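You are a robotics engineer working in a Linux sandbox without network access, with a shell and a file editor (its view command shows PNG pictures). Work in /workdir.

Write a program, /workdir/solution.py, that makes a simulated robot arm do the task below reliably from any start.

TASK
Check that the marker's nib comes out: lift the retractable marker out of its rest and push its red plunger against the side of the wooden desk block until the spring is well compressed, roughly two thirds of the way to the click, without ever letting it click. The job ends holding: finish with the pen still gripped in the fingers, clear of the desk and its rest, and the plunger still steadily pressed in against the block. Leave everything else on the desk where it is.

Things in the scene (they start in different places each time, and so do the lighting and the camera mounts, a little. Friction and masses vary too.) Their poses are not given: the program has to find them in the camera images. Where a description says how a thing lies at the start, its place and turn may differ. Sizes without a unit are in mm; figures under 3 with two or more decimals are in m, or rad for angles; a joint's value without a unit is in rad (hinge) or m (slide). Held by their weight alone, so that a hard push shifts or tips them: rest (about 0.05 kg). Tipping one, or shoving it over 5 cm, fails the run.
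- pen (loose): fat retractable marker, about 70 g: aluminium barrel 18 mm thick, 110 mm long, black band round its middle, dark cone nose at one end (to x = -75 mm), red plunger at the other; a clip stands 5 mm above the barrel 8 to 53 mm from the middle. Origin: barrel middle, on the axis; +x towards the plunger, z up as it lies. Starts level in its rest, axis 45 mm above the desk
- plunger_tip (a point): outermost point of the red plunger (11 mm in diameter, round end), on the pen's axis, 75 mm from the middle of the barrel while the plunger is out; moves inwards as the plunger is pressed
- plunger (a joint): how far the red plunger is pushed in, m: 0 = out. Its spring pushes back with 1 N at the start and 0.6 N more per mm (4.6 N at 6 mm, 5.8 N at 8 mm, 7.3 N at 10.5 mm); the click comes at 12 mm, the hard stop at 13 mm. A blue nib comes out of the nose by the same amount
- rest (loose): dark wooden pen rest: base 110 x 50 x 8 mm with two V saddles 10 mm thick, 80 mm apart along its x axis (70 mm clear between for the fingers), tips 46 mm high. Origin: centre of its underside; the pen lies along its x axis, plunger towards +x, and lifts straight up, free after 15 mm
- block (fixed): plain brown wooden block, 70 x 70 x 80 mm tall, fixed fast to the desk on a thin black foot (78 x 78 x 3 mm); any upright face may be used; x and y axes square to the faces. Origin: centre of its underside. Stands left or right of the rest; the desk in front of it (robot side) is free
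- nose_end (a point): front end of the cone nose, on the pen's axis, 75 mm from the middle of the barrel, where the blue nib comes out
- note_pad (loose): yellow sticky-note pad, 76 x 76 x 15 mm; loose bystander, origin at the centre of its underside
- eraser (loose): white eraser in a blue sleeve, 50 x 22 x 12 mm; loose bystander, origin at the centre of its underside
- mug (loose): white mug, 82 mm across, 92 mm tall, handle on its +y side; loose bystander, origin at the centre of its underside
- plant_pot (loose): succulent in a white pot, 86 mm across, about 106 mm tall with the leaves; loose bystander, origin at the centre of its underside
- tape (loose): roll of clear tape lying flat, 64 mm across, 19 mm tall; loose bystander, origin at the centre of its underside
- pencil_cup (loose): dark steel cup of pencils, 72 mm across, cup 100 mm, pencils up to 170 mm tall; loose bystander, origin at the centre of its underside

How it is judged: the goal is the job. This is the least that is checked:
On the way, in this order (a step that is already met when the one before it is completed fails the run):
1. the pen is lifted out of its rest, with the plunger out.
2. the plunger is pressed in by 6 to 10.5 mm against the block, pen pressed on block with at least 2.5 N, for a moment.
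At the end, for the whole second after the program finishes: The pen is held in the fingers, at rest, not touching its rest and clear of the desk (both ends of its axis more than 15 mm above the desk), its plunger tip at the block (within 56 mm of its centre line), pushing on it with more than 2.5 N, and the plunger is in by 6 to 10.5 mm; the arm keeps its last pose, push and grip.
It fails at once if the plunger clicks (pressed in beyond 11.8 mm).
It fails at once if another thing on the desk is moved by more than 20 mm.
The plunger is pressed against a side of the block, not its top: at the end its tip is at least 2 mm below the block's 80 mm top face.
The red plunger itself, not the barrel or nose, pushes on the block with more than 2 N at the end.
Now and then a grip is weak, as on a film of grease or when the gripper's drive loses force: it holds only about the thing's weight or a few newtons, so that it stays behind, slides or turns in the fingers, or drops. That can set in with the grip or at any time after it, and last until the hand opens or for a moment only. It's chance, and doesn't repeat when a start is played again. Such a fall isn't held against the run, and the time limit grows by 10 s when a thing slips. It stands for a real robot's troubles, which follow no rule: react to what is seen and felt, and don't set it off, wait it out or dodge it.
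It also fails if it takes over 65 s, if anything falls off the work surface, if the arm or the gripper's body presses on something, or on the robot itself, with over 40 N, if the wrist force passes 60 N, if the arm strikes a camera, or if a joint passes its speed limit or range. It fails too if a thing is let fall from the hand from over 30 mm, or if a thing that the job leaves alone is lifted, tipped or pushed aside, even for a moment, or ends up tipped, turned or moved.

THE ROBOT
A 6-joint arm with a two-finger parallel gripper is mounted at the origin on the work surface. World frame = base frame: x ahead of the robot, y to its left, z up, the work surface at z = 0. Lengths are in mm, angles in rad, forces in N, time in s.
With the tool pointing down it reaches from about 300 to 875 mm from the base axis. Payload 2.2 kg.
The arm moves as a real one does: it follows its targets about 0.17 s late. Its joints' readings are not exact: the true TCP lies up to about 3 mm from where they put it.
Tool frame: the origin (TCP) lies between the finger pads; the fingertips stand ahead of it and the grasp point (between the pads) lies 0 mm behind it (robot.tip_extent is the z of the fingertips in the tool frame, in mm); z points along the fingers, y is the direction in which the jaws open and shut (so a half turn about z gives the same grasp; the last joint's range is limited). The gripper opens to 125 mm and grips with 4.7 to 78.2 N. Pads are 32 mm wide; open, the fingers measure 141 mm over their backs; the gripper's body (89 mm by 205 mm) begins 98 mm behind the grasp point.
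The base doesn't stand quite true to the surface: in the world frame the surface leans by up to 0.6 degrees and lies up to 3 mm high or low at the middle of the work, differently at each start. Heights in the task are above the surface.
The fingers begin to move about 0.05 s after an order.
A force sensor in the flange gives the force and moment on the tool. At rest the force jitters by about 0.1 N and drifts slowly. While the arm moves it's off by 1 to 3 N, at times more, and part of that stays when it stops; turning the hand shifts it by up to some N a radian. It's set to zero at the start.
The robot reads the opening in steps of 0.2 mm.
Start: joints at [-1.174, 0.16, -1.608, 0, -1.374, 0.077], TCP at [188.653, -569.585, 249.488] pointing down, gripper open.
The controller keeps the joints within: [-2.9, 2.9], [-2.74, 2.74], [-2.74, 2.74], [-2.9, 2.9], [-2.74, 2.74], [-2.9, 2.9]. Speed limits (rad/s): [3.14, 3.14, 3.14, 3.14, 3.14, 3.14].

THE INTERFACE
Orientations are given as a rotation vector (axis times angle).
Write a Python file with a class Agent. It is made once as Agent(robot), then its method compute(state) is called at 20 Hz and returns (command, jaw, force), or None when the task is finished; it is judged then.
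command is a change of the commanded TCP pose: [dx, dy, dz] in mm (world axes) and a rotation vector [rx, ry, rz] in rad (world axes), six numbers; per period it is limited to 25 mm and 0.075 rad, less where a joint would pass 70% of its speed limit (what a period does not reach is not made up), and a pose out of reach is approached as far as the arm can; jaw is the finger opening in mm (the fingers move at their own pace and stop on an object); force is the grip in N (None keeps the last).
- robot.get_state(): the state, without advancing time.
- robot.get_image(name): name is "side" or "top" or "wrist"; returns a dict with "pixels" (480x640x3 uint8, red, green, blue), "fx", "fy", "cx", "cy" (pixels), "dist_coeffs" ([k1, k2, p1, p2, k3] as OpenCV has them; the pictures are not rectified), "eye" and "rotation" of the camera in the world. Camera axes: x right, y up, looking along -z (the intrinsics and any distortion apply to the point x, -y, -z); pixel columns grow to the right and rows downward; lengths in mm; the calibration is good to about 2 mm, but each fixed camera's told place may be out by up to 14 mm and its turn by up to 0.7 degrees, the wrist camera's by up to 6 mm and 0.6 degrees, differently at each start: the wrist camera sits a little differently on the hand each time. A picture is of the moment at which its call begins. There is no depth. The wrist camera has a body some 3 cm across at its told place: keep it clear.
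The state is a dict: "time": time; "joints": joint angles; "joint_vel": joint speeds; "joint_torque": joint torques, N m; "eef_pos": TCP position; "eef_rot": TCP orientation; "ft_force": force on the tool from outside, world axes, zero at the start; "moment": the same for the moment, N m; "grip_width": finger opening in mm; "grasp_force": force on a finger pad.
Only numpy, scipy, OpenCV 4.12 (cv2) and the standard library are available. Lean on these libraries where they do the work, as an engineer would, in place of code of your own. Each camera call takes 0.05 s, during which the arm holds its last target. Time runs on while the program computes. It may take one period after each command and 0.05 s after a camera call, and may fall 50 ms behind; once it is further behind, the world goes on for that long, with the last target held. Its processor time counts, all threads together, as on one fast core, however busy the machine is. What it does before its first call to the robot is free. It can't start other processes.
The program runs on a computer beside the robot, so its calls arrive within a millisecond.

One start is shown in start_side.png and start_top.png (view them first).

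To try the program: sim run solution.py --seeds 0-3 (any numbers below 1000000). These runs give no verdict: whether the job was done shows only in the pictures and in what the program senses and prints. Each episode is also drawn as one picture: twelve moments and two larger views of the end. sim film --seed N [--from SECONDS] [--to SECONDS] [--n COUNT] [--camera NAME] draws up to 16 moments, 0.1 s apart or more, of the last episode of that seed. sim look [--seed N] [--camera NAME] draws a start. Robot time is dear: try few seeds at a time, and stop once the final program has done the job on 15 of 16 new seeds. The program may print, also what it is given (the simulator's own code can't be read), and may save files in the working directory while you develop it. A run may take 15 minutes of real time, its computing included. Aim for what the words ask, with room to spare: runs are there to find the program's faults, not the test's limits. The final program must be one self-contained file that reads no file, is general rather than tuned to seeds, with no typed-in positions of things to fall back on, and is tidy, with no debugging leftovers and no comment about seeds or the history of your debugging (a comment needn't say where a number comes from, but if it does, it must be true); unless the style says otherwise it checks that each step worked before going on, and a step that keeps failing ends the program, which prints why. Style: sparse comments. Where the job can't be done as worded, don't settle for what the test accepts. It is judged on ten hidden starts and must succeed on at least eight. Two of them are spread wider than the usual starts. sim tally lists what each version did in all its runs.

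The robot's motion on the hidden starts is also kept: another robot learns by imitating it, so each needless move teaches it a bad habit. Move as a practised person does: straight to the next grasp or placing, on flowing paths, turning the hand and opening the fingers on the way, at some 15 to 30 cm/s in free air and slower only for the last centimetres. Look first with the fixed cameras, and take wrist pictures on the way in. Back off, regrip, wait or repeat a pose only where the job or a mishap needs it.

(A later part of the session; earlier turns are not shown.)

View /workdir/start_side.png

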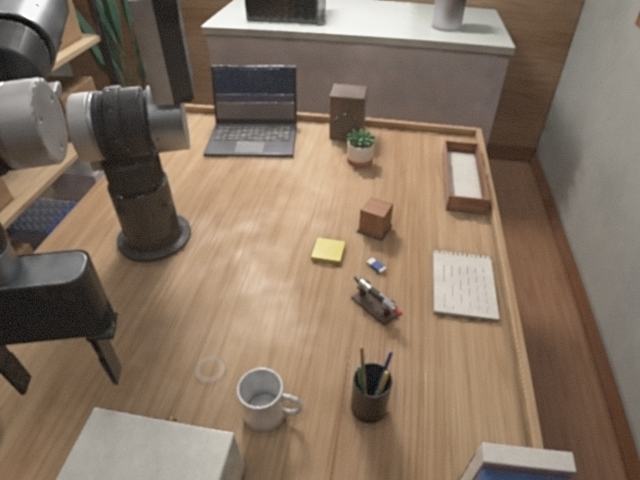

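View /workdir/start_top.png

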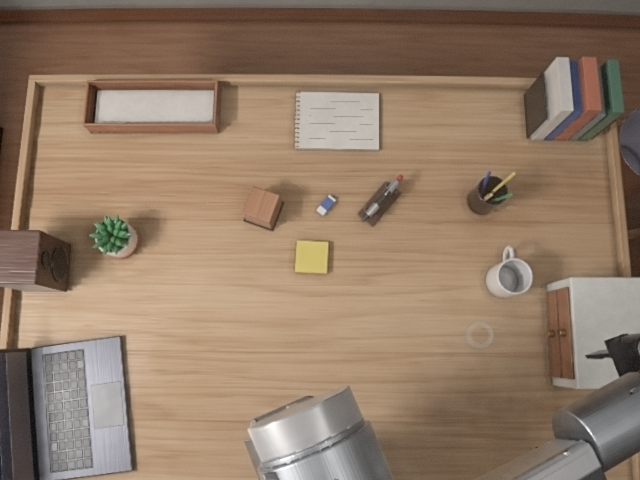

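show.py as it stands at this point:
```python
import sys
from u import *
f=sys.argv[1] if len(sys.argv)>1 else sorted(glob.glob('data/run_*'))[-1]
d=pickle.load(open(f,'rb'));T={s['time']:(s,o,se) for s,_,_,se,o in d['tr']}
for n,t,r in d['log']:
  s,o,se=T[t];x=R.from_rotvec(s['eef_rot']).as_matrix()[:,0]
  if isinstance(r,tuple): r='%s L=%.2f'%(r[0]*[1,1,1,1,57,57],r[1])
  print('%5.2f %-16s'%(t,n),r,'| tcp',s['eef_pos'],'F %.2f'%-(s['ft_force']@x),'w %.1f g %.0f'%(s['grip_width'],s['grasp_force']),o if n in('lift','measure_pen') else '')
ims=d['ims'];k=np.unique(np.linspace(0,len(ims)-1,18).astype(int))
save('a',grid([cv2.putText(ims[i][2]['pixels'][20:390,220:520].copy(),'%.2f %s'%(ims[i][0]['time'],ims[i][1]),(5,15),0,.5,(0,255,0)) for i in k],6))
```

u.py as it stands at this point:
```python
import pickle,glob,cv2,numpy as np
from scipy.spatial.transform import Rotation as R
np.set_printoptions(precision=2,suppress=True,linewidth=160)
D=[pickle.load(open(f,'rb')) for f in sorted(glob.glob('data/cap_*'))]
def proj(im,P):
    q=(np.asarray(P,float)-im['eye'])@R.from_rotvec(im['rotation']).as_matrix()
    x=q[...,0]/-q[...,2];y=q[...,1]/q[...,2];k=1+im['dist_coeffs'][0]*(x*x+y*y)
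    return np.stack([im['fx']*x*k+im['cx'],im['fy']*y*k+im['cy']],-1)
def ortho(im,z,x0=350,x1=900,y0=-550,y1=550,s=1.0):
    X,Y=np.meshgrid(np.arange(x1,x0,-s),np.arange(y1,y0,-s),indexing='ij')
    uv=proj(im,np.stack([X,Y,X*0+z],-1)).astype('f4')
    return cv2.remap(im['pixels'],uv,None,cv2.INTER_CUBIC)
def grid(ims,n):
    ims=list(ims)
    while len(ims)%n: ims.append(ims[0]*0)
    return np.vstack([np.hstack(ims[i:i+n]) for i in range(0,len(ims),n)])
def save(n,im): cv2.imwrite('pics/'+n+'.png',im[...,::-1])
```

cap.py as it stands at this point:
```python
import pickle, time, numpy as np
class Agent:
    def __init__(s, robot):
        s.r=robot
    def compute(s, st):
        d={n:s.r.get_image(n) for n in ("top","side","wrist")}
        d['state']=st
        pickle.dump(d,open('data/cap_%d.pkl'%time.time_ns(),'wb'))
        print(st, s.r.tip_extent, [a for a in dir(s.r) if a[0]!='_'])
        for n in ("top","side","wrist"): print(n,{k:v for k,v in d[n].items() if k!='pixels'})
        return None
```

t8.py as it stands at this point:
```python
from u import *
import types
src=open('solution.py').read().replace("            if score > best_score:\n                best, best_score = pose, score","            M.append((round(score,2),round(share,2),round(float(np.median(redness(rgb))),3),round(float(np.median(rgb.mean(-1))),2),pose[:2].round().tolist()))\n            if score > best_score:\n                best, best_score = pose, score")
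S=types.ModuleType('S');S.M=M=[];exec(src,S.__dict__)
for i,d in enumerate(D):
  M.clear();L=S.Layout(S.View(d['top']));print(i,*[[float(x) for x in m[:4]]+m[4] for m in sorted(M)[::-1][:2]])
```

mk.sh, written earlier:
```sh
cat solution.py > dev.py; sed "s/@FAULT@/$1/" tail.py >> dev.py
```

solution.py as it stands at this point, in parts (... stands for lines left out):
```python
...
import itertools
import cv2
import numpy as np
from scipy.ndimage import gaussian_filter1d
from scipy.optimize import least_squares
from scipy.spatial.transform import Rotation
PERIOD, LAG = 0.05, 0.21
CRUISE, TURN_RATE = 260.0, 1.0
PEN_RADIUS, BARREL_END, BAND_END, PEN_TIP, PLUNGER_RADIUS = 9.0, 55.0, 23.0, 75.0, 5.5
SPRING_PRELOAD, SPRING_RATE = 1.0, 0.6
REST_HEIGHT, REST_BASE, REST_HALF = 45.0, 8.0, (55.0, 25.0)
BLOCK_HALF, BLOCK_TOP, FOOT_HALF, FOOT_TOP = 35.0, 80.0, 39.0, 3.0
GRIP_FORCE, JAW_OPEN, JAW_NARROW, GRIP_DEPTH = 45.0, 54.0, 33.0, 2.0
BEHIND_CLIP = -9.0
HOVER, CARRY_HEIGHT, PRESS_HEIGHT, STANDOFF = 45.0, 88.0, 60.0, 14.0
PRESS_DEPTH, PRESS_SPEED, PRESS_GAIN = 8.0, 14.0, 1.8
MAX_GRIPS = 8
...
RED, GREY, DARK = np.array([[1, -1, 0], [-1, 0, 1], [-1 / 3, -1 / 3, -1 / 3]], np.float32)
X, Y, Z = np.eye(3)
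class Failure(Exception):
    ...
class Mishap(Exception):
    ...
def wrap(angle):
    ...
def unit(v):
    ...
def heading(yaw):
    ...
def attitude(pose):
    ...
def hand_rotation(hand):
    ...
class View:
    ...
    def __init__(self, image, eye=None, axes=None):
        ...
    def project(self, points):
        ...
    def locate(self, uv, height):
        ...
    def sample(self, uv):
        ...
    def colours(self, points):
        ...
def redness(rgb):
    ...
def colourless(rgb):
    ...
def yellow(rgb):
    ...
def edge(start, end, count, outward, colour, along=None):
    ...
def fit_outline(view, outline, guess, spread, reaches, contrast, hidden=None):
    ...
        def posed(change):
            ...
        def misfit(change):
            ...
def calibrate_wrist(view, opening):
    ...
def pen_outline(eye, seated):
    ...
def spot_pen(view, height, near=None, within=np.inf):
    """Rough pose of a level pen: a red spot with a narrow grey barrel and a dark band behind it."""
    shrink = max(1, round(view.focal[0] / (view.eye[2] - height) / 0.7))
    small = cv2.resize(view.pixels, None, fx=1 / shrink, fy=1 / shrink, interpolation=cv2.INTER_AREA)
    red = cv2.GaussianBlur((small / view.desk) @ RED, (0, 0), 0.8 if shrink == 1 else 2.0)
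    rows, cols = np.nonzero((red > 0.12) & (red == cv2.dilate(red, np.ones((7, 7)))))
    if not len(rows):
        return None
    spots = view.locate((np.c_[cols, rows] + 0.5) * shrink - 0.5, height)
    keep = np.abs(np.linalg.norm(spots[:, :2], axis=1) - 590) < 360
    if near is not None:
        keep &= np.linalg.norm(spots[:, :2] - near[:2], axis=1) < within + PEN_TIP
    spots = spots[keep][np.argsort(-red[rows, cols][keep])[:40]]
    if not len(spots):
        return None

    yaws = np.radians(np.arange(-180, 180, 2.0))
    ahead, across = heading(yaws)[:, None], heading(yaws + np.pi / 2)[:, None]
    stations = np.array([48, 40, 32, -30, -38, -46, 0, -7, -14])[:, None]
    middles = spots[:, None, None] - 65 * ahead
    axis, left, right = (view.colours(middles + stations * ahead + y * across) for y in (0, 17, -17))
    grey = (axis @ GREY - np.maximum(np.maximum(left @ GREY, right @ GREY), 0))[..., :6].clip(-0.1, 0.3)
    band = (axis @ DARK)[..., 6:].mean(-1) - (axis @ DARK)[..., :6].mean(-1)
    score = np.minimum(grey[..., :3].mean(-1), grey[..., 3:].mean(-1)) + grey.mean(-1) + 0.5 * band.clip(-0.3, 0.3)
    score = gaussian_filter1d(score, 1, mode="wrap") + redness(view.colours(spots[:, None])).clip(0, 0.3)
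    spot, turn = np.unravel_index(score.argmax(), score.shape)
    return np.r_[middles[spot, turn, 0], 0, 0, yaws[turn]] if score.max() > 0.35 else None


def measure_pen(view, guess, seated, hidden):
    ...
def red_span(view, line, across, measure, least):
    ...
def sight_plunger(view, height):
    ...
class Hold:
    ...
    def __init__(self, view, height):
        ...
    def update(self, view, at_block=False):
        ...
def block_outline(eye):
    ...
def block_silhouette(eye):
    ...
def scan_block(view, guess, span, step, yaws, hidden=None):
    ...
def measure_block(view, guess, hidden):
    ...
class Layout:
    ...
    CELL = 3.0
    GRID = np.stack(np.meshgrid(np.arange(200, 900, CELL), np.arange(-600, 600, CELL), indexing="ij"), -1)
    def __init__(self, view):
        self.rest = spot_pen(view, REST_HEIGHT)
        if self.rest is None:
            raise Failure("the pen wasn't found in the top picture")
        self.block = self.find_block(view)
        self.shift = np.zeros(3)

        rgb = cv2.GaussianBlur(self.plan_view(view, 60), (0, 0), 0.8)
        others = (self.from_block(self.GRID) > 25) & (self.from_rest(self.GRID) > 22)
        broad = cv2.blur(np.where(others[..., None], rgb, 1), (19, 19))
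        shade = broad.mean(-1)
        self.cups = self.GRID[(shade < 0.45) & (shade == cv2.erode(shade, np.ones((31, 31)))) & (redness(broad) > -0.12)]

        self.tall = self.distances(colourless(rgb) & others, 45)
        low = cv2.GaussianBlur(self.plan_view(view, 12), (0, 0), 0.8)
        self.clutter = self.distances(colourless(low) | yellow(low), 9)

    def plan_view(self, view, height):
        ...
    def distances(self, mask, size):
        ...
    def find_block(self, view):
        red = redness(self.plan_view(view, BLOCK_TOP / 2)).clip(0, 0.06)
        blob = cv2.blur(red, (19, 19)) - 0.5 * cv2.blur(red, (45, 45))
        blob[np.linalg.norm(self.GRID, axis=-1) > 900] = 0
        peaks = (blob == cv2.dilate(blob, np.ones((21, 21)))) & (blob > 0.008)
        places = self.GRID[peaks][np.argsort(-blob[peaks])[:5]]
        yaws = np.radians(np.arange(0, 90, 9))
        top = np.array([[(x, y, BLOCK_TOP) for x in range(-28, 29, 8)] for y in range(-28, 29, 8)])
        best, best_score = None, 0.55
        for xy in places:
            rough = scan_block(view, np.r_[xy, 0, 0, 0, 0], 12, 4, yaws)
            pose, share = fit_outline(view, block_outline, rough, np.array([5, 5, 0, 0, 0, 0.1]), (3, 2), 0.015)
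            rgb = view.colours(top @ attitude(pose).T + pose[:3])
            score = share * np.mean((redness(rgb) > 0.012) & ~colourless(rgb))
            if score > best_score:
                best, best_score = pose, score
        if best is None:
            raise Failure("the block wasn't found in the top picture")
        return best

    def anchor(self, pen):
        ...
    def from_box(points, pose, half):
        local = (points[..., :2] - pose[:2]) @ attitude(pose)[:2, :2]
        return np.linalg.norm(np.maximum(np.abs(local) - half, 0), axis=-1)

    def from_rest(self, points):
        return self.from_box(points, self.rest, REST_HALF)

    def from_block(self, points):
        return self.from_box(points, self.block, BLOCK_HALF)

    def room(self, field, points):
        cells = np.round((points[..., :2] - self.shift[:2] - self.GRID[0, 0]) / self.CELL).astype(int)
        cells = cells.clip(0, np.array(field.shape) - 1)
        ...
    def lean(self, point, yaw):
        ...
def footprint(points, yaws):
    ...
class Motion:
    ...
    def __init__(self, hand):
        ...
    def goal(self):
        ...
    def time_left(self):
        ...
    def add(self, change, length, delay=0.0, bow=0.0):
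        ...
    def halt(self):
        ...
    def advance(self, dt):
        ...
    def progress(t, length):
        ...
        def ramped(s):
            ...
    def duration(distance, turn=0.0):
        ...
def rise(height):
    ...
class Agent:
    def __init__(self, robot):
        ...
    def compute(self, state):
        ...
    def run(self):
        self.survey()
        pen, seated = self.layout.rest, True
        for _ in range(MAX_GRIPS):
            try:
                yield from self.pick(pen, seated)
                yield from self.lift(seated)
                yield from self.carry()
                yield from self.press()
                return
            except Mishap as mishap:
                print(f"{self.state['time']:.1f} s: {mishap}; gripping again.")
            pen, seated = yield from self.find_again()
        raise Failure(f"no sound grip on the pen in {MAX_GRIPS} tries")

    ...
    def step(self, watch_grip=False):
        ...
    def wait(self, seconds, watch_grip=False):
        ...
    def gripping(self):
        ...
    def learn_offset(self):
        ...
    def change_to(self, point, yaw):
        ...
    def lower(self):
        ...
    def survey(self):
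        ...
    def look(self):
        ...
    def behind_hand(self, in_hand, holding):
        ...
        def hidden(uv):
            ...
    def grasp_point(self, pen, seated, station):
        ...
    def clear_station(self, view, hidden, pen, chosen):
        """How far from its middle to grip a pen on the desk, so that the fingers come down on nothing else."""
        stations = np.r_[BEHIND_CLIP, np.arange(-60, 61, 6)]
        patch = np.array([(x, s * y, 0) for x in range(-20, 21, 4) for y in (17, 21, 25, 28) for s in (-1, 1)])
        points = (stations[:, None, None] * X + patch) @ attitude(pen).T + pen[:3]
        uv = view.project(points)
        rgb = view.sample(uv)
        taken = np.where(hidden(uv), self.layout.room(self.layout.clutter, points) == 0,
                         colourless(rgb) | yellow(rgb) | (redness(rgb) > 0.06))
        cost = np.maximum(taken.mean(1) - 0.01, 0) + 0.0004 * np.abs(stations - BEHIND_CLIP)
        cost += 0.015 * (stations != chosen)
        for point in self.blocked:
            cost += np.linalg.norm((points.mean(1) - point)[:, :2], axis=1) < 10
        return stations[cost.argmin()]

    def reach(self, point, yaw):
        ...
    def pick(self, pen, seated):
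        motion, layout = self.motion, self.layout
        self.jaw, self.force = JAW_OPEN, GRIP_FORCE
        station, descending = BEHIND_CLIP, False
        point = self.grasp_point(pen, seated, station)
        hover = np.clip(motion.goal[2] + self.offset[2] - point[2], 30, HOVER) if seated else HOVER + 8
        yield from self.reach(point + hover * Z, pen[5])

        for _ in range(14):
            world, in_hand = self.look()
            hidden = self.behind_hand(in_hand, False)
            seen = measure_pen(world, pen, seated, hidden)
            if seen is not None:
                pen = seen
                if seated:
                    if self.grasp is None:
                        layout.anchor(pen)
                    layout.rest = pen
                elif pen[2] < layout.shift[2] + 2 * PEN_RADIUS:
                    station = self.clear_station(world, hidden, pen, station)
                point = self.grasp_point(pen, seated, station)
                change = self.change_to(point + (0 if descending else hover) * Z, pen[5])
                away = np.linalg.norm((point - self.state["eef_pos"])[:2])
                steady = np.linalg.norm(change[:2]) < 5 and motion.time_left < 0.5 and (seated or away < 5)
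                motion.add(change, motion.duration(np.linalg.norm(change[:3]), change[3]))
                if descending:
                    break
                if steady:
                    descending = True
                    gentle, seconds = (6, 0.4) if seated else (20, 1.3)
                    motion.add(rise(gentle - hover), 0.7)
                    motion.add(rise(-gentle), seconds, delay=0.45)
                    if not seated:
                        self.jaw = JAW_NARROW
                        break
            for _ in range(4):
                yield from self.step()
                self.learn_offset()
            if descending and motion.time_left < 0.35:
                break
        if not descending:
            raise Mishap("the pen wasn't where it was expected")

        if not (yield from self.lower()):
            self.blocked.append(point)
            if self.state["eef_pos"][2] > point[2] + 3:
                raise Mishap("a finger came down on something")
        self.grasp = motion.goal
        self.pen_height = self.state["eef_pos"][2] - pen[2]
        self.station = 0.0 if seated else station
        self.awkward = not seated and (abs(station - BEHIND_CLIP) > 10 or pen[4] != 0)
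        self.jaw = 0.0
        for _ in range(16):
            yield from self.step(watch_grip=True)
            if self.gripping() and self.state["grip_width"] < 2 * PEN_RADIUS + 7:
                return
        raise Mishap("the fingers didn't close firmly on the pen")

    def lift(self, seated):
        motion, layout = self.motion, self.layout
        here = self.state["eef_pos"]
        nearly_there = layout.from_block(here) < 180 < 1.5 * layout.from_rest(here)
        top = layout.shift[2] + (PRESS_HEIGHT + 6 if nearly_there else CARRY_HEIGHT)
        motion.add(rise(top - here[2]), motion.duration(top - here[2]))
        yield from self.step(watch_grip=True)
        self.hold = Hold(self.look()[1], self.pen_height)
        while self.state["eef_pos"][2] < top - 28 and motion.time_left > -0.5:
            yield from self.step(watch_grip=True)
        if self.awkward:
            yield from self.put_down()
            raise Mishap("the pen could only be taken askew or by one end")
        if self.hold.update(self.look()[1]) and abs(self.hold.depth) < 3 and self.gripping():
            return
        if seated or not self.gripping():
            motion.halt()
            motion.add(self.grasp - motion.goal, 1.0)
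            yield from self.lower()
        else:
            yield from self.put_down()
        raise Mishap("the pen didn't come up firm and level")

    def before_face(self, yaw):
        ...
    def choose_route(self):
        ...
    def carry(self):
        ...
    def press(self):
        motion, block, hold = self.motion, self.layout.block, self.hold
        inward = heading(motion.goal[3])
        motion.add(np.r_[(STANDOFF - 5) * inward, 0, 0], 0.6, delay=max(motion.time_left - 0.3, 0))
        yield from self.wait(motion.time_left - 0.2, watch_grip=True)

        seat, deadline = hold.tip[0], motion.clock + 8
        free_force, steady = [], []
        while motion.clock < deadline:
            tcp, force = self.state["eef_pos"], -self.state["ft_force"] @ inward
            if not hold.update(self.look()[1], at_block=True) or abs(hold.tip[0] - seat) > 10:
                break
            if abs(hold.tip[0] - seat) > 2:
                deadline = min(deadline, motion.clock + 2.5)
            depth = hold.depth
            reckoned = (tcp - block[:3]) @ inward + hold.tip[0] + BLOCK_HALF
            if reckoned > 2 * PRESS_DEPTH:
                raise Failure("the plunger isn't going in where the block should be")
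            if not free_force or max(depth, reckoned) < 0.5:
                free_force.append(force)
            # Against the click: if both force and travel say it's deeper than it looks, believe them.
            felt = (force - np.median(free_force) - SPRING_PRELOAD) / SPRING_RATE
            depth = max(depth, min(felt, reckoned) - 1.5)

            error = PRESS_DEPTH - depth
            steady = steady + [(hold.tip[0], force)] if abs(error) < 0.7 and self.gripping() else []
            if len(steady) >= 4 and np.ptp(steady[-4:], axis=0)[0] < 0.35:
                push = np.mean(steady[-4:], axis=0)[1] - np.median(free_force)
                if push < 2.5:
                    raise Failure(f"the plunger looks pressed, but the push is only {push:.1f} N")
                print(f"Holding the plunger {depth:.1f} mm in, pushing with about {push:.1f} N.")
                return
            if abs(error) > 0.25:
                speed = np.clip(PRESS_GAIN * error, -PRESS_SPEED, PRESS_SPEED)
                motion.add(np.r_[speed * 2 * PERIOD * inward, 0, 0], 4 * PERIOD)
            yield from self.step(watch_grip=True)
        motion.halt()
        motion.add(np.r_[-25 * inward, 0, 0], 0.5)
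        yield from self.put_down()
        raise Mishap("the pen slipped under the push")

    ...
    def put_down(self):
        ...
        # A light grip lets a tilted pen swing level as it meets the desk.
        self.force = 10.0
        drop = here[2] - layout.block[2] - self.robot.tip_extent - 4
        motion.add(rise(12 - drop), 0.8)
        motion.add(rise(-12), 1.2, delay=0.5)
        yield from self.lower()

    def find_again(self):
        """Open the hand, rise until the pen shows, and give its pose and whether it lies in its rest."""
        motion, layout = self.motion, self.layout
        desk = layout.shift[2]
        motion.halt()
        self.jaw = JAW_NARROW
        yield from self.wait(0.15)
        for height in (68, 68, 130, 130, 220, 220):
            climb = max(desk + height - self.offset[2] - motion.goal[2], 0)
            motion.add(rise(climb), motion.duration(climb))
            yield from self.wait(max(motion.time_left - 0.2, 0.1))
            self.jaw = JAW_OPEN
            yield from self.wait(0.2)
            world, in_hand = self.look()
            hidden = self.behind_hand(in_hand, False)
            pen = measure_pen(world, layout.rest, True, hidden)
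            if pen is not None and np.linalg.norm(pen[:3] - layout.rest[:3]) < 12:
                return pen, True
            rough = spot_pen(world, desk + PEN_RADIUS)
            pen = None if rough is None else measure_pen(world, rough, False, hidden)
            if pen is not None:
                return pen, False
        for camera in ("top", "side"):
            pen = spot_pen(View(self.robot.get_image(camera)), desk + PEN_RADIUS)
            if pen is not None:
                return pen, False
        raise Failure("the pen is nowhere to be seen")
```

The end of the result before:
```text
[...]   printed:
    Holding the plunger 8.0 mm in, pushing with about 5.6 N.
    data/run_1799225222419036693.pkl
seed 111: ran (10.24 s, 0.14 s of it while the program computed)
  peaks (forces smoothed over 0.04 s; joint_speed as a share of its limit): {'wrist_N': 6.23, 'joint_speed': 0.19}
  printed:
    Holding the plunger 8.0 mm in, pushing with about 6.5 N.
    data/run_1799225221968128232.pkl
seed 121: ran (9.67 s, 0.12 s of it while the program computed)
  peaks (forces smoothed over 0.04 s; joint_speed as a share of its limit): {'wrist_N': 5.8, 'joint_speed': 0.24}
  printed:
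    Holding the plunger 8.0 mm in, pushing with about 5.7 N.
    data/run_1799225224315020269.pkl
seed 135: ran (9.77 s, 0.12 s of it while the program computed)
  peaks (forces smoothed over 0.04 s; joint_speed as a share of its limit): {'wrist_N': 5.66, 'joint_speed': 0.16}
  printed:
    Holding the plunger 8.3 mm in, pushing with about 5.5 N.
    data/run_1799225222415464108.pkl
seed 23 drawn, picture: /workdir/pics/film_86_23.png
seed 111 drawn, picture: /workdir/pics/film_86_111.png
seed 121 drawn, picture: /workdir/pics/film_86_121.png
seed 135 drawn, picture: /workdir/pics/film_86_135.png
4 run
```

```bash
cd /workdir; python3 - <<'E'
s=open('solution.py').read()
def rep(a,b):
    global s
    assert s.count(a)==1,a
    s=s.replace(a,b)
rep("""        self.cups = self.GRID[(shade < 0.45) & (shade == cv2.erode(shade, np.ones((31, 31)))) & (redness(broad) > -0.12)]
""","""        darkest = shade == cv2.erode(shade, np.ones((31, 31)))
        self.cups = self.GRID[darkest & (shade < 0.45) & (redness(broad) > -0.12)]
""")
rep("    def from_block(self",'''    def from_saddles(self, points):
        along = 40 * heading(self.rest[5])
        return np.minimum(*(self.from_box(points + s * along, self.rest, (5, 20)) for s in (-1, 1)))

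    def from_block(self''')
rep('''        uv = view.project(points)
        rgb = view.sample(uv)
        taken = np.where(hidden(uv), self.layout.room(self.layout.clutter, points) == 0,
                         colourless(rgb) | yellow(rgb) | (redness(rgb) > 0.06))
''','''        taken = self.layout.from_saddles(points) < 2
        if pen[2] < self.layout.shift[2] + 2 * PEN_RADIUS:
            uv = view.project(points)
            rgb = view.sample(uv)
            taken |= np.where(hidden(uv), self.layout.room(self.layout.clutter, points) == 0,
                              colourless(rgb) | yellow(rgb) | (redness(rgb) > 0.06))
''')
rep("to grip a pen on the desk,","to grip a fallen pen,")
rep("                elif pen[2] < layout.shift[2] + 2 * PEN_RADIUS:\n","                else:\n")
rep('''            rough = spot_pen(world, desk + PEN_RADIUS)
            pen = None if rough is None else measure_pen(world, rough, False, hidden)
            if pen is not None:
                return pen, False
''','''            for level in desk + np.array([PEN_RADIUS, 28, REST_HEIGHT]):
                rough = spot_pen(world, level)
                pen = None if rough is None else measure_pen(world, rough, False, hidden)
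                if pen is not None:
                    return pen, False
''')
rep('''                raise Failure("the plunger isn't going in where the block should be")
''','''                break
''')
rep('"the pen slipped under the push"','"the pen slipped, or the plunger didn\'t go in"')
rep("layout.from_block(here) < 180 < 1.5 * layout.from_rest(here)","layout.from_block(here) < 180 and layout.from_rest(here) > 120")
open('solution.py','w').write(s)
E
sed -i 's/        if FAULT == "behind".*/        if FAULT == "early" and s.phase == "carry" and first and 0.3 < dt < .6: jaw = 26/' tail.py
sh mk.sh early; sim run dev.py --seeds 12,13,14 | tee out.txt;  for f in $(grep -o 'data/run.*' out.txt); do python3 show.py $f | awk '!/held/ || /False/' | cut -c1-110|head -50; echo; done
python3 -c "
from u import *
import re
o=[]
for f in re.findall('data/run.*',open('out.txt').read()):
  d=pickle.load(open(f,'rb'));m=[m for m in d['ims'] if m[1]=='find_again'];o+=[m[0][2]['pixels'],m[-1][2]['pixels']]
save('a',grid(o[::2]+o[1::2],3))"
```

View /workdir/pics/a.png

```text
seed 12: ran (16.67 s, 0.12 s of it while the program computed)
  peaks (forces smoothed over 0.04 s; joint_speed as a share of its limit): {'wrist_N': 5.68, 'joint_speed': 0.23}
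  printed:
    7.3 s: the pen left the fingers; gripping again.
    Holding the plunger 8.0 mm in, pushing with about 5.4 N.
    data/run_1799225270956494570.pkl
seed 13: ran (15.92 s, 0.12 s of it while the program computed)
  peaks (forces smoothed over 0.04 s; joint_speed as a share of its limit): {'wrist_N': 6.0, 'joint_speed': 0.31}
  printed:
    6.9 s: the pen left the fingers; gripping again.
    Holding the plunger 8.0 mm in, pushing with about 5.6 N.
    data/run_1799225271525669528.pkl
seed 14: ran (14.63 s, 0.13 s of it while the program computed)
  peaks (forces smoothed over 0.04 s; joint_speed as a share of its limit): {'wrist_N': 6.05, 'joint_speed': 0.29}
  printed:
    6.5 s: the pen left the fingers; gripping again.
    Holding the plunger 8.1 mm in, pushing with about 6.5 N.
    data/run_1799225270536786554.pkl
seed 12 drawn, picture: /workdir/pics/film_89_12.png
seed 13 drawn, picture: /workdir/pics/film_89_13.png
seed 14 drawn, picture: /workdir/pics/film_89_14.png
3 run
 0.00 pick             [ 189.47 -569.    249.28] | tcp [ 189.47 -569.    249.28] F -0.00 w 125.0 g 0 
 4.53 measure_pen      [503.58 335.05  43.01   0.     0.    -0.25] | tcp [502.51 336.08 162.29] F -1.10 w 54.1
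 4.78 measure_pen      [503.59 335.23  42.51   0.     0.    -0.25] | tcp [508.63 346.14 126.68] F -2.48 w 54.1
 5.03 measure_pen      [503.57 335.43  42.68   0.     0.    -0.25] | tcp [504.79 337.27  93.93] F -1.06 w 54.1
 6.03 lift             [504.18 335.23  39.77] | tcp [504.18 335.23  39.77] F -0.34 w 17.3 g 45 [-1.09 -0.18  1
 6.53 carry            [502.99 334.31  60.67] | tcp [502.99 334.31  60.67] F -0.45 w 17.3 g 45 
 7.33 find_again       [488.32 259.02  86.04] | tcp [488.32 259.02  86.04] F -1.10 w 9.1 g 0 
 7.88 measure_pen      None | tcp [481.82 220.99  85.57] F -1.04 w 51.9 g 0 [-1.09 -0.18  1.48]
 7.88 measure_pen      [472.57 176.27   8.7    0.     0.    -0.2 ] | tcp [481.82 220.99  85.57] F -1.04 w 51.9
 7.88 pick             [481.82 220.99  85.57] | tcp [481.82 220.99  85.57] F -1.04 w 51.9 g 0 
 7.97 measure_pen      [470.66 167.05  12.73   0.     0.    -0.22] | tcp [481.6  220.94  85.41] F -0.89 w 53.8
 8.22 measure_pen      [465.99 144.84   9.15   0.     0.    -0.19] | tcp [479.24 214.5   83.07] F -0.55 w 54.1
 8.47 measure_pen      [463.31 132.77   7.98   0.     0.    -0.19] | tcp [468.41 181.88  75.64] F -0.42 w 54.1
 8.72 measure_pen      [462.2  129.2    8.29   0.     0.    -0.2 ] | tcp [458.95 150.23  67.26] F -1.11 w 54.1
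 8.97 measure_pen      [462.18 129.4    8.41   0.     0.    -0.2 ] | tcp [455.27 135.22  65.3 ] F -0.79 w 54.1
10.97 lift             [453.46 130.78  12.43] | tcp [453.46 130.78  12.43] F -0.76 w 17.3 g 45 [-0.75 -0.05  0
11.68 carry            [453.76 130.95  64.53] | tcp [453.76 130.95  64.53] F -0.62 w 17.3 g 45 
12.82 measure_block    [ 595.49 -180.53   -2.32    0.      0.      1.48] | tcp [455.31 -36.33  85.32] F 1.32 w
13.12 measure_block    [ 594.77 -179.35   -2.32    0.      0.      1.48] | tcp [ 457.51 -110.87   81.06] F 0.3
13.12 press            [ 457.51 -110.87   81.06] | tcp [ 457.51 -110.87   81.06] F 0.34 w 17.3 g 45 

 0.00 pick             [ 187.47 -564.46  243.84] | tcp [ 187.47 -564.46  243.84] F -0.00 w 125.0 g 0 
 4.17 measure_pen      [622.16 170.5   41.9    0.     0.    -0.63] | tcp [635.18 172.14 164.72] F -0.99 w 54.1
 4.42 measure_pen      [622.24 170.86  41.92   0.     0.    -0.63] | tcp [643.19 179.07 129.9 ] F -3.37 w 54.1
 4.67 measure_pen      [622.42 171.24  42.27   0.     0.    -0.63] | tcp [628.25 172.57  94.26] F -1.14 w 54.1
 5.67 lift             [623.66 169.86  40.69] | tcp [623.66 169.86  40.69] F -1.61 w 17.3 g 45 [ 0.38 -3.92  5
 6.17 carry            [622.3  169.52  61.52] | tcp [622.3  169.52  61.52] F -1.04 w 17.3 g 45 
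 6.92 find_again       [582.52 116.43  85.65] | tcp [582.52 116.43  85.65] F 0.21 w 9.1 g 0 
 7.47 measure_pen      None | tcp [562.21  83.59  85.21] F -1.29 w 51.9 g 0 [ 0.38 -3.92  5.64]
 7.47 measure_pen      [522.41  25.68   6.37   0.     0.    -0.61] | tcp [562.21  83.59  85.21] F -1.29 w 51.9
 7.47 pick             [562.21  83.59  85.21] | tcp [562.21  83.59  85.21] F -1.29 w 51.9 g 0 
 7.72 measure_pen      None | tcp [561.29  82.58  84.14] F -1.78 w 54.1 g 0 [ 0.67 -4.17  5.62]
 7.97 measure_pen      [522.5   26.49   7.91   0.     0.    -0.63] | tcp [549.16  67.77  78.95] F -1.91 w 54.1
 8.22 measure_pen      [522.36  26.78   7.49   0.     0.    -0.63] | tcp [526.28  41.18  69.27] F -1.72 w 54.1
 8.47 measure_pen      [522.48  26.99   7.64   0.     0.    -0.63] | tcp [516.95  31.65  66.08] F -1.37 w 54.1
10.47 lift             [515.56  31.79  12.18] | tcp [515.56  31.79  12.18] F -1.49 w 17.3 g 45 [ 1.11 -4.45  5
11.18 carry            [516.2   31.9   64.76] | tcp [516.2   31.9   64.76] F -2.58 w 17.3 g 45 
12.07 measure_block    [ 623.03 -219.61   -2.73    0.      0.      1.32] | tcp [486.49 -60.47  85.68] F -0.64 
12.38 measure_block    [ 622.32 -219.06   -2.73    0.      0.      1.32] | tcp [ 483.66 -131.66   81.01] F -0.
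12.38 press            [ 483.66 -131.66   81.01] | tcp [ 483.66 -131.66   81.01] F -0.88 w 17.3 g 45 

 0.00 pick             [ 187.53 -564.46  243.85] | tcp [ 187.53 -564.46  243.85] F -0.00 w 125.0 g 0 
 3.73 measure_pen      [580.67  68.9   42.77   0.     0.     0.35] | tcp [573.78  72.73 165.69] F -1.44 w 54.1
 3.98 measure_pen      [580.69  69.04  42.97   0.     0.     0.35] | tcp [582.41  78.95 129.2 ] F -1.86 w 54.1
 4.23 measure_pen      [580.74  69.28  43.14   0.     0.     0.35] | tcp [582.51  69.31  94.55] F -0.85 w 54.1
 5.23 lift             [581.52  67.74  41.06] | tcp [581.52  67.74  41.06] F -0.98 w 17.3 g 45 [ 0.73 -3.8   6
 5.73 carry            [580.3   67.57  62.19] | tcp [580.3   67.57  62.19] F -0.80 w 17.3 g 45 
 6.48 find_again       [576.62  45.27  86.66] | tcp [576.62  45.27  86.66] F -1.51 w 9.1 g 0 
 7.03 measure_pen      [579.19  66.08  43.43   0.     0.     0.3 ] | tcp [573.12  30.89  85.9 ] F -0.09 w 51.9
 7.03 pick             [573.12  30.89  85.9 ] | tcp [573.12  30.89  85.9 ] F -0.09 w 51.9 g 0 
 7.38 measure_pen      [579.15  66.18  43.32   0.     0.     0.29] | tcp [573.07  31.12  85.82] F -0.48 w 54.1
 7.63 measure_pen      [579.18  66.04  43.15   0.     0.     0.3 ] | tcp [575.32  43.3   85.49] F 0.35 w 54.1 
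 7.88 measure_pen      [579.21  65.85  43.05   0.     0.     0.29] | tcp [578.24  59.08  84.51] F -0.54 w 54.1
 8.83 lift             [579.87  65.88  41.46] | tcp [579.87  65.88  41.46] F -0.65 w 17.3 g 45 [ 0.86 -5.06  5
 9.33 carry            [578.43  65.62  62.32] | tcp [578.43  65.62  62.32] F -0.67 w 17.3 g 45 
10.88 measure_block    [ 588.08 -194.9    -1.86    0.      0.      0.32] | tcp [559.14 -32.83  86.62] F 0.47 w
11.18 measure_block    [ 588.15 -194.44   -1.86    0.      0.      0.32] | tcp [554.87 -59.15  81.88] F -0.74 
11.18 press            [554.87 -59.15  81.88] | tcp [554.87 -59.15  81.88] F -0.74 w 17.3 g 45
```

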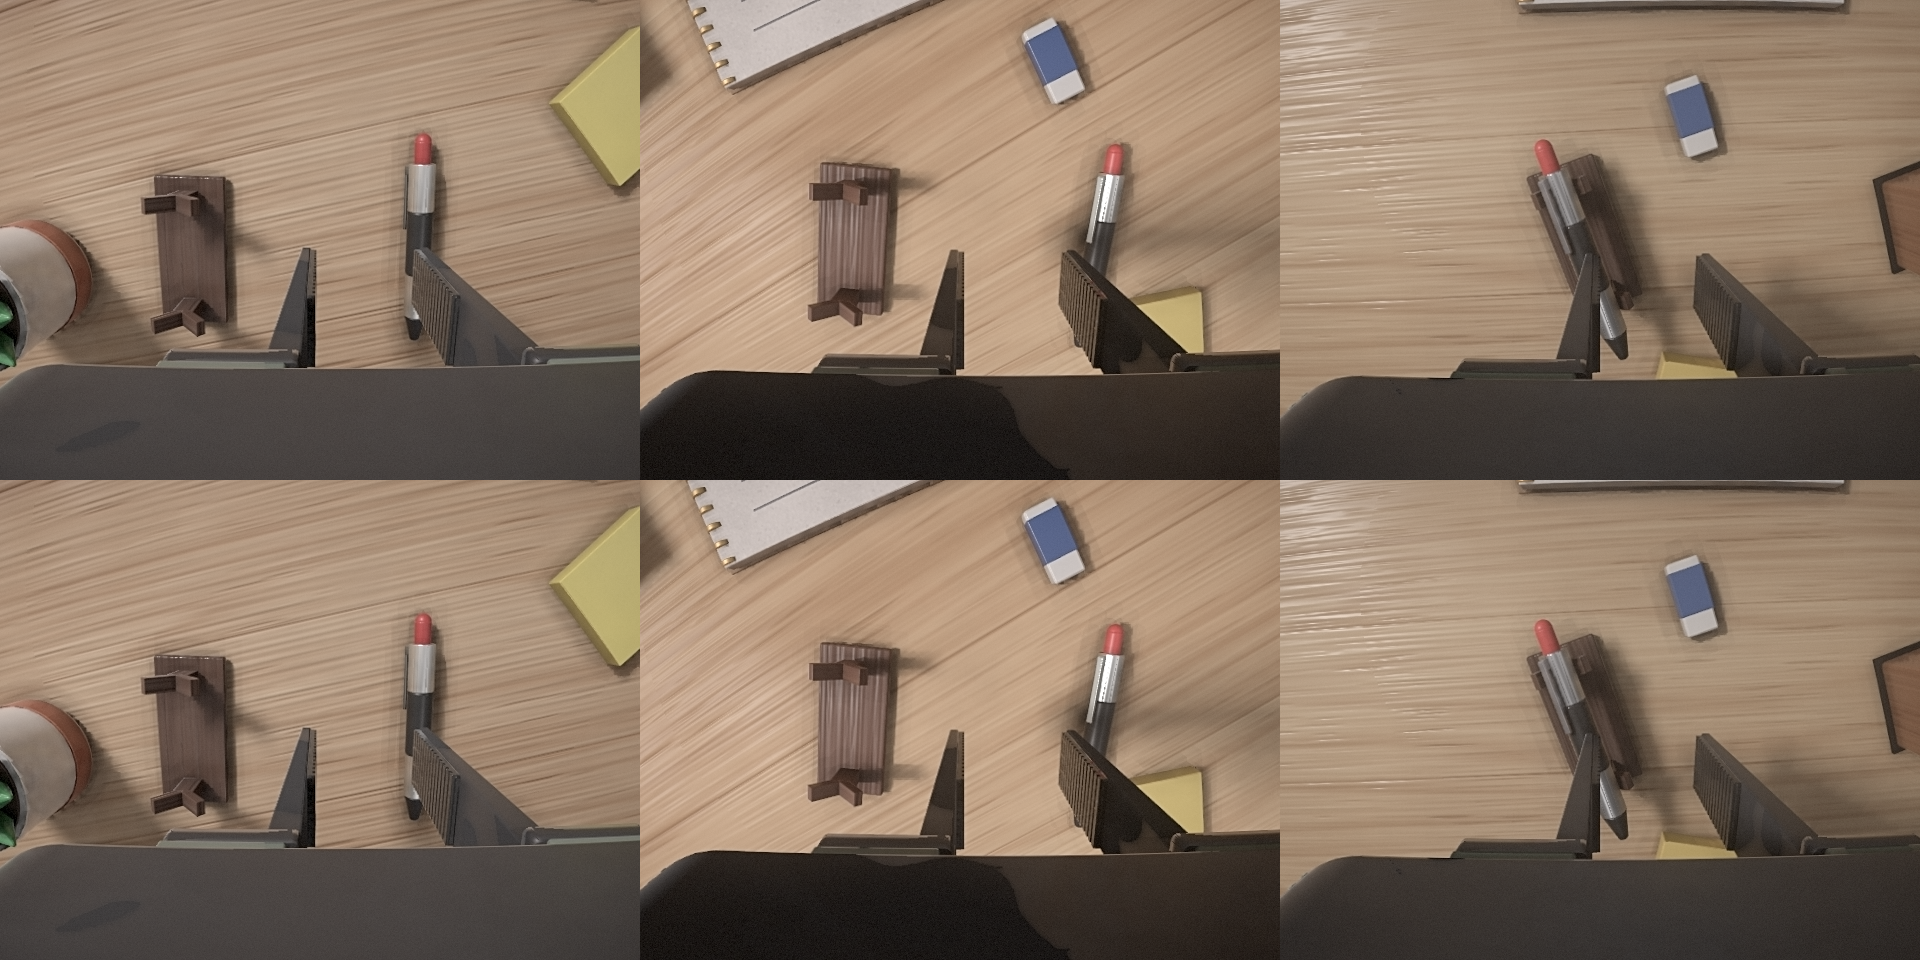

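```bash
cd /workdir; sim run solution.py --seeds 1000-1007 | grep -v "printed:"
```

```text
seed 1000: ran (11.19 s, 0.14 s of it while the program computed)
  peaks (forces smoothed over 0.04 s; joint_speed as a share of its limit): {'wrist_N': 5.91, 'joint_speed': 0.21}
    Holding the plunger 8.0 mm in, pushing with about 5.8 N.
seed 1001: ran (12.04 s, 0.14 s of it while the program computed)
  peaks (forces smoothed over 0.04 s; joint_speed as a share of its limit): {'wrist_N': 5.83, 'joint_speed': 0.2}
    4.4 s: the pen left the fingers; gripping again.
    Holding the plunger 8.1 mm in, pushing with about 5.4 N.
seed 1002: ran (11.36 s, 0.16 s of it while the program computed)
  peaks (forces smoothed over 0.04 s; joint_speed as a share of its limit): {'wrist_N': 6.32, 'joint_speed': 0.32}
    Holding the plunger 8.3 mm in, pushing with about 6.4 N.
seed 1003: ran (9.74 s, 0.14 s of it while the program computed)
  peaks (forces smoothed over 0.04 s; joint_speed as a share of its limit): {'wrist_N': 6.09, 'joint_speed': 0.16}
    Holding the plunger 8.1 mm in, pushing with about 5.8 N.
seed 1004: ran (10.2 s, 0.15 s of it while the program computed)
  peaks (forces smoothed over 0.04 s; joint_speed as a share of its limit): {'wrist_N': 5.73, 'joint_speed': 0.22}
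    Holding the plunger 8.0 mm in, pushing with about 5.7 N.
seed 1005: ran (10.13 s, 0.13 s of it while the program computed)
  peaks (forces smoothed over 0.04 s; joint_speed as a share of its limit): {'wrist_N': 6.16, 'joint_speed': 0.18}
    Holding the plunger 8.0 mm in, pushing with about 6.0 N.
seed 1006: ran (17.73 s, 0.13 s of it while the program computed)
  peaks (forces smoothed over 0.04 s; joint_speed as a share of its limit): {'wrist_N': 6.15, 'joint_speed': 0.2}
    6.4 s: the pen left the fingers; gripping again.
    9.8 s: the pen didn't come up firm and level; gripping again.
    Holding the plunger 8.0 mm in, pushing with about 5.8 N.
seed 1007: ran (1.49 s, 0.09 s of it while the program computed)
  peaks (forces smoothed over 0.04 s; joint_speed as a share of its limit): {'wrist_N': 0.12, 'joint_speed': 0.0}
    Stopped: the block wasn't found in the top picture.
seed 1000 drawn, picture: /workdir/pics/film_97_1000.png
seed 1001 drawn, picture: /workdir/pics/film_97_1001.png
seed 1002 drawn, picture: /workdir/pics/film_97_1002.png
seed 1003 drawn, picture: /workdir/pics/film_97_1003.png
seed 1004 drawn, picture: /workdir/pics/film_97_1004.png
seed 1005 drawn, picture: /workdir/pics/film_97_1005.png
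seed 1006 drawn, picture: /workdir/pics/film_97_1006.png
8 run
```

```bash
cd /workdir; sim run cap.py --seeds 1007 >/dev/null; sed -i 's/M.clear();L=S.Layout(S.View(d\[.top.\]));/M.clear();L=tr(d);/; s/^for i,d in/def tr(d):\n  try: return S.Layout(S.View(d["top"]))\n  except S.Failure: print(M)\nfor i,d in/' t8.py; python3 t8.py | tail -2; python3 -c "
from u import *
import solution as S
v=S.View(D[-1]['top']);print(v.desk);r=S.redness(v.pixels/v.desk)
save('a',np.hstack([v.pixels,np.dstack([np.clip(r*2000+80,0,255).astype('u1')]*3)]))"
```

View /workdir/pics/a.png

View /workdir/pics/film_97_1006.png

```text
[(np.float64(0.41), np.float64(0.41), 0.061, 0.64, [359.0, -550.0]), (np.float64(0.03), np.float64(0.37), 0.05, 0.28, [420.0, 606.0]), (np.float64(0.14), np.float64(0.43), 0.072, 0.44, [262.0, -571.0]), (np.float64(0.51), np.float64(0.61), 0.038, 0.56, [820.0, 218.0]), (np.float64(0.01), np.float64(0.46), 0.066, 0.25, [462.0, 607.0])]
64 [0.51, 0.61, 0.038, 0.56, 820.0, 218.0] [0.41, 0.41, 0.061, 0.64, 359.0, -550.0]
[167. 139. 108.]
```

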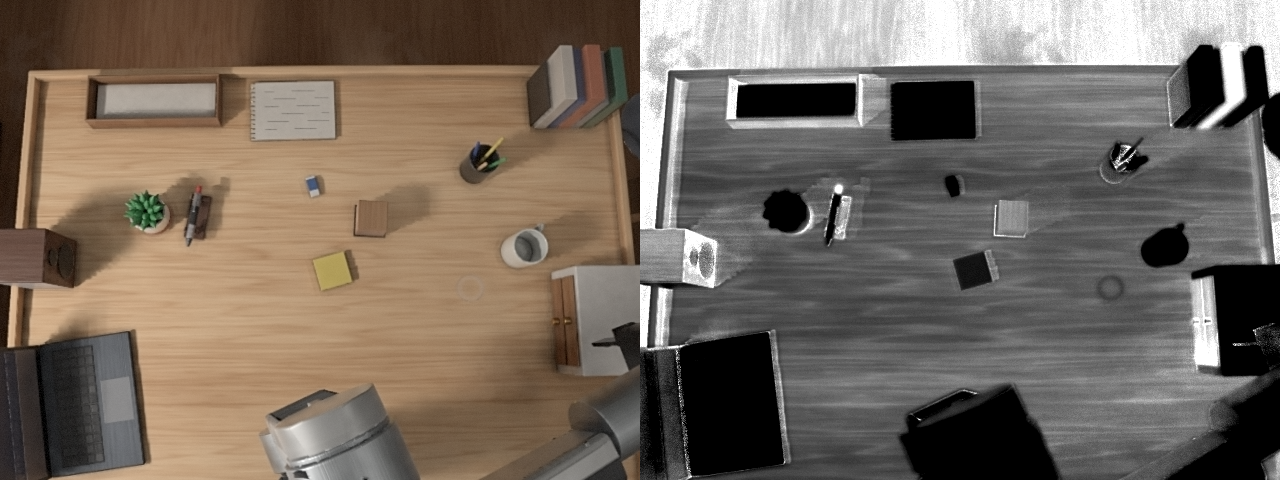

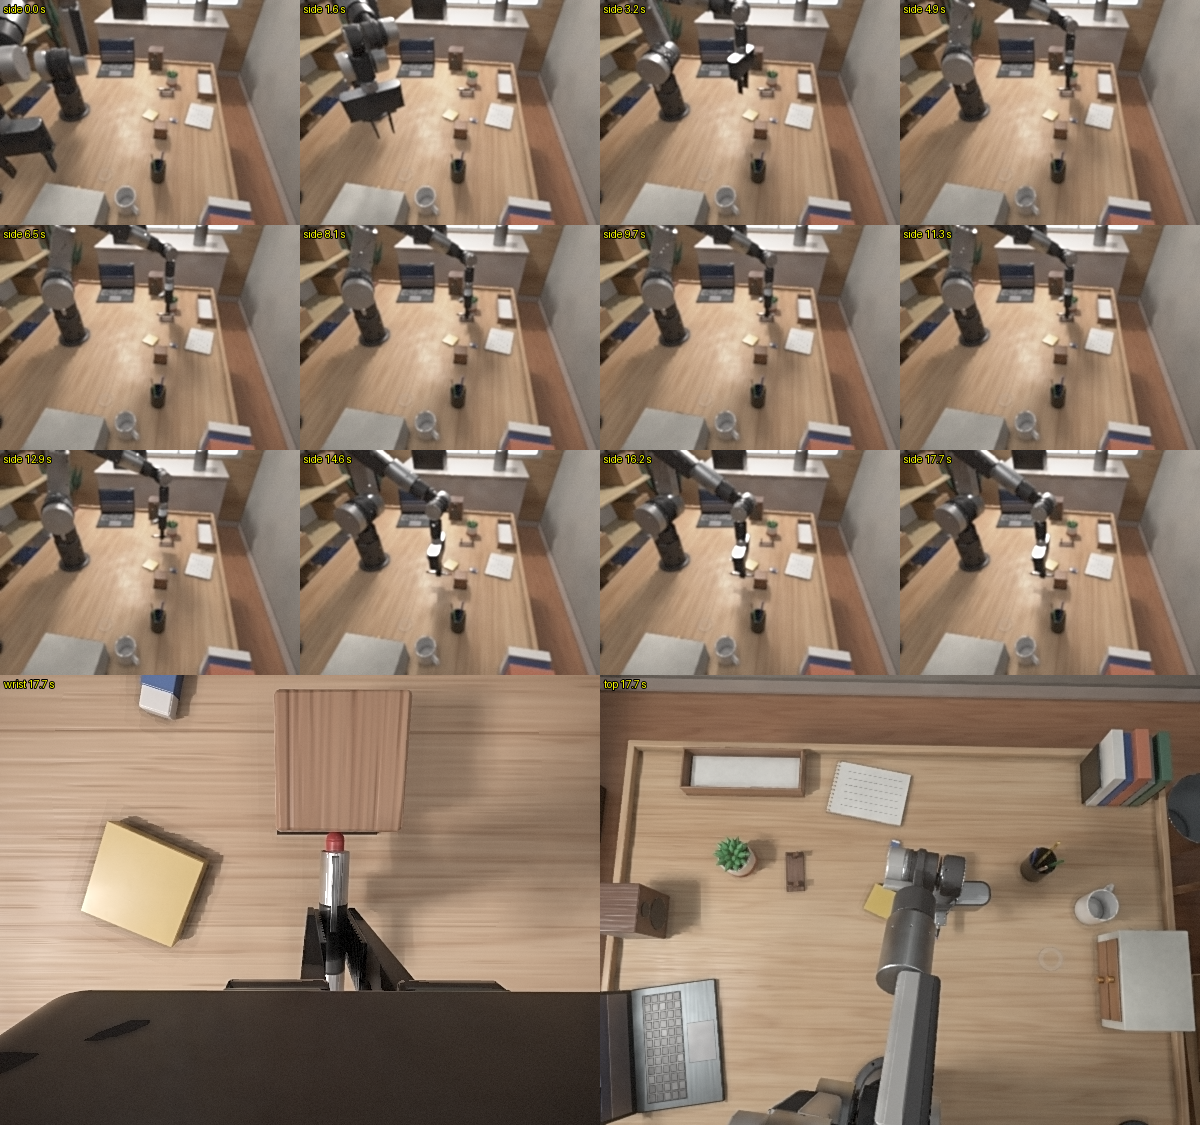

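```bash
cd /workdir; python3 - <<'E'
s=open('solution.py').read()
def rep(a,b):
    global s
    assert s.count(a)==1,a
    s=s.replace(a,b)
rep('''        red = redness(self.plan_view(view, BLOCK_TOP / 2)).clip(0, 0.06)
        blob = cv2.blur(red, (19, 19)) - 0.5 * cv2.blur(red, (45, 45))
''','''        """Try the block's model on the patches that are redder than their surroundings."""
        rgb = self.plan_view(view, BLOCK_TOP / 2)
        red = redness(rgb).clip(0, 0.035) * ~colourless(rgb)
        blob = cv2.blur(red, (21, 21)) - cv2.blur(red, (51, 51))
''')
rep("(blob > 0.008)","(blob > 0.003)");rep("np.argsort(-blob[peaks])[:5]]","np.argsort(-blob[peaks])[:14]]")
rep('''                best, best_score = pose, score
        if best is None''','''                best, best_score = pose, score
            if score > 0.8:
                break
        if best is None''')
rep("best, best_score = None, 0.55","best, best_score = None, 0.6")
open('solution.py','w').write(s)
E
sim run cap.py --seeds 200-229 | grep -c ": ran"
cat > t8.py <<'E'
from u import *
import types
src=open('solution.py').read().replace("            if score > best_score:\n                best, best_score = pose, score","            M.append((round(float(score),2),round(float(np.median(redness(rgb))),3)))\n            if score > best_score:\n                best, best_score = pose, score").replace("score > 0.8:","score > 8:").replace("    spot, turn = np.unravel","    P.append(score.max())\n    spot, turn = np.unravel")
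S=types.ModuleType('S');S.M=M=[];S.P=P=[];exec(src,S.__dict__);r=[];o=[]
for i,d in enumerate(D):
  M.clear();v=S.View(d['top']);L=S.Layout(v);sc=[m[0] for m in M];r.append((np.argmax(sc),max(sc),sorted(sc)[-2],M[np.argmax(sc)][1]))
  if i>=64:
    im=v.pixels.copy()
    for p in(L.rest[:3],L.rest[:3]+75*S.heading(L.rest[5]),L.block[:3]+[0,0,80]):cv2.circle(im,np.int32(v.project(p)),3,(0,255,0),-1)
    o.append(im[130:310,130:510])
r=np.array(r);print(len(r),np.bincount(r[:,0].astype(int)),r.min(0)*[1,1,1,100],r.max(0),np.sort(r[:,1])[:6],min(P));save('a',grid(o,5))
E
python3 t8.py
```

View /workdir/pics/a.png

```text
30
95 [83  9  3] [0.   0.85 0.21 2.6 ] [2.   1.   0.63 0.08] [0.85 0.85 0.86 0.86 0.86 0.87] 0.73614544
```

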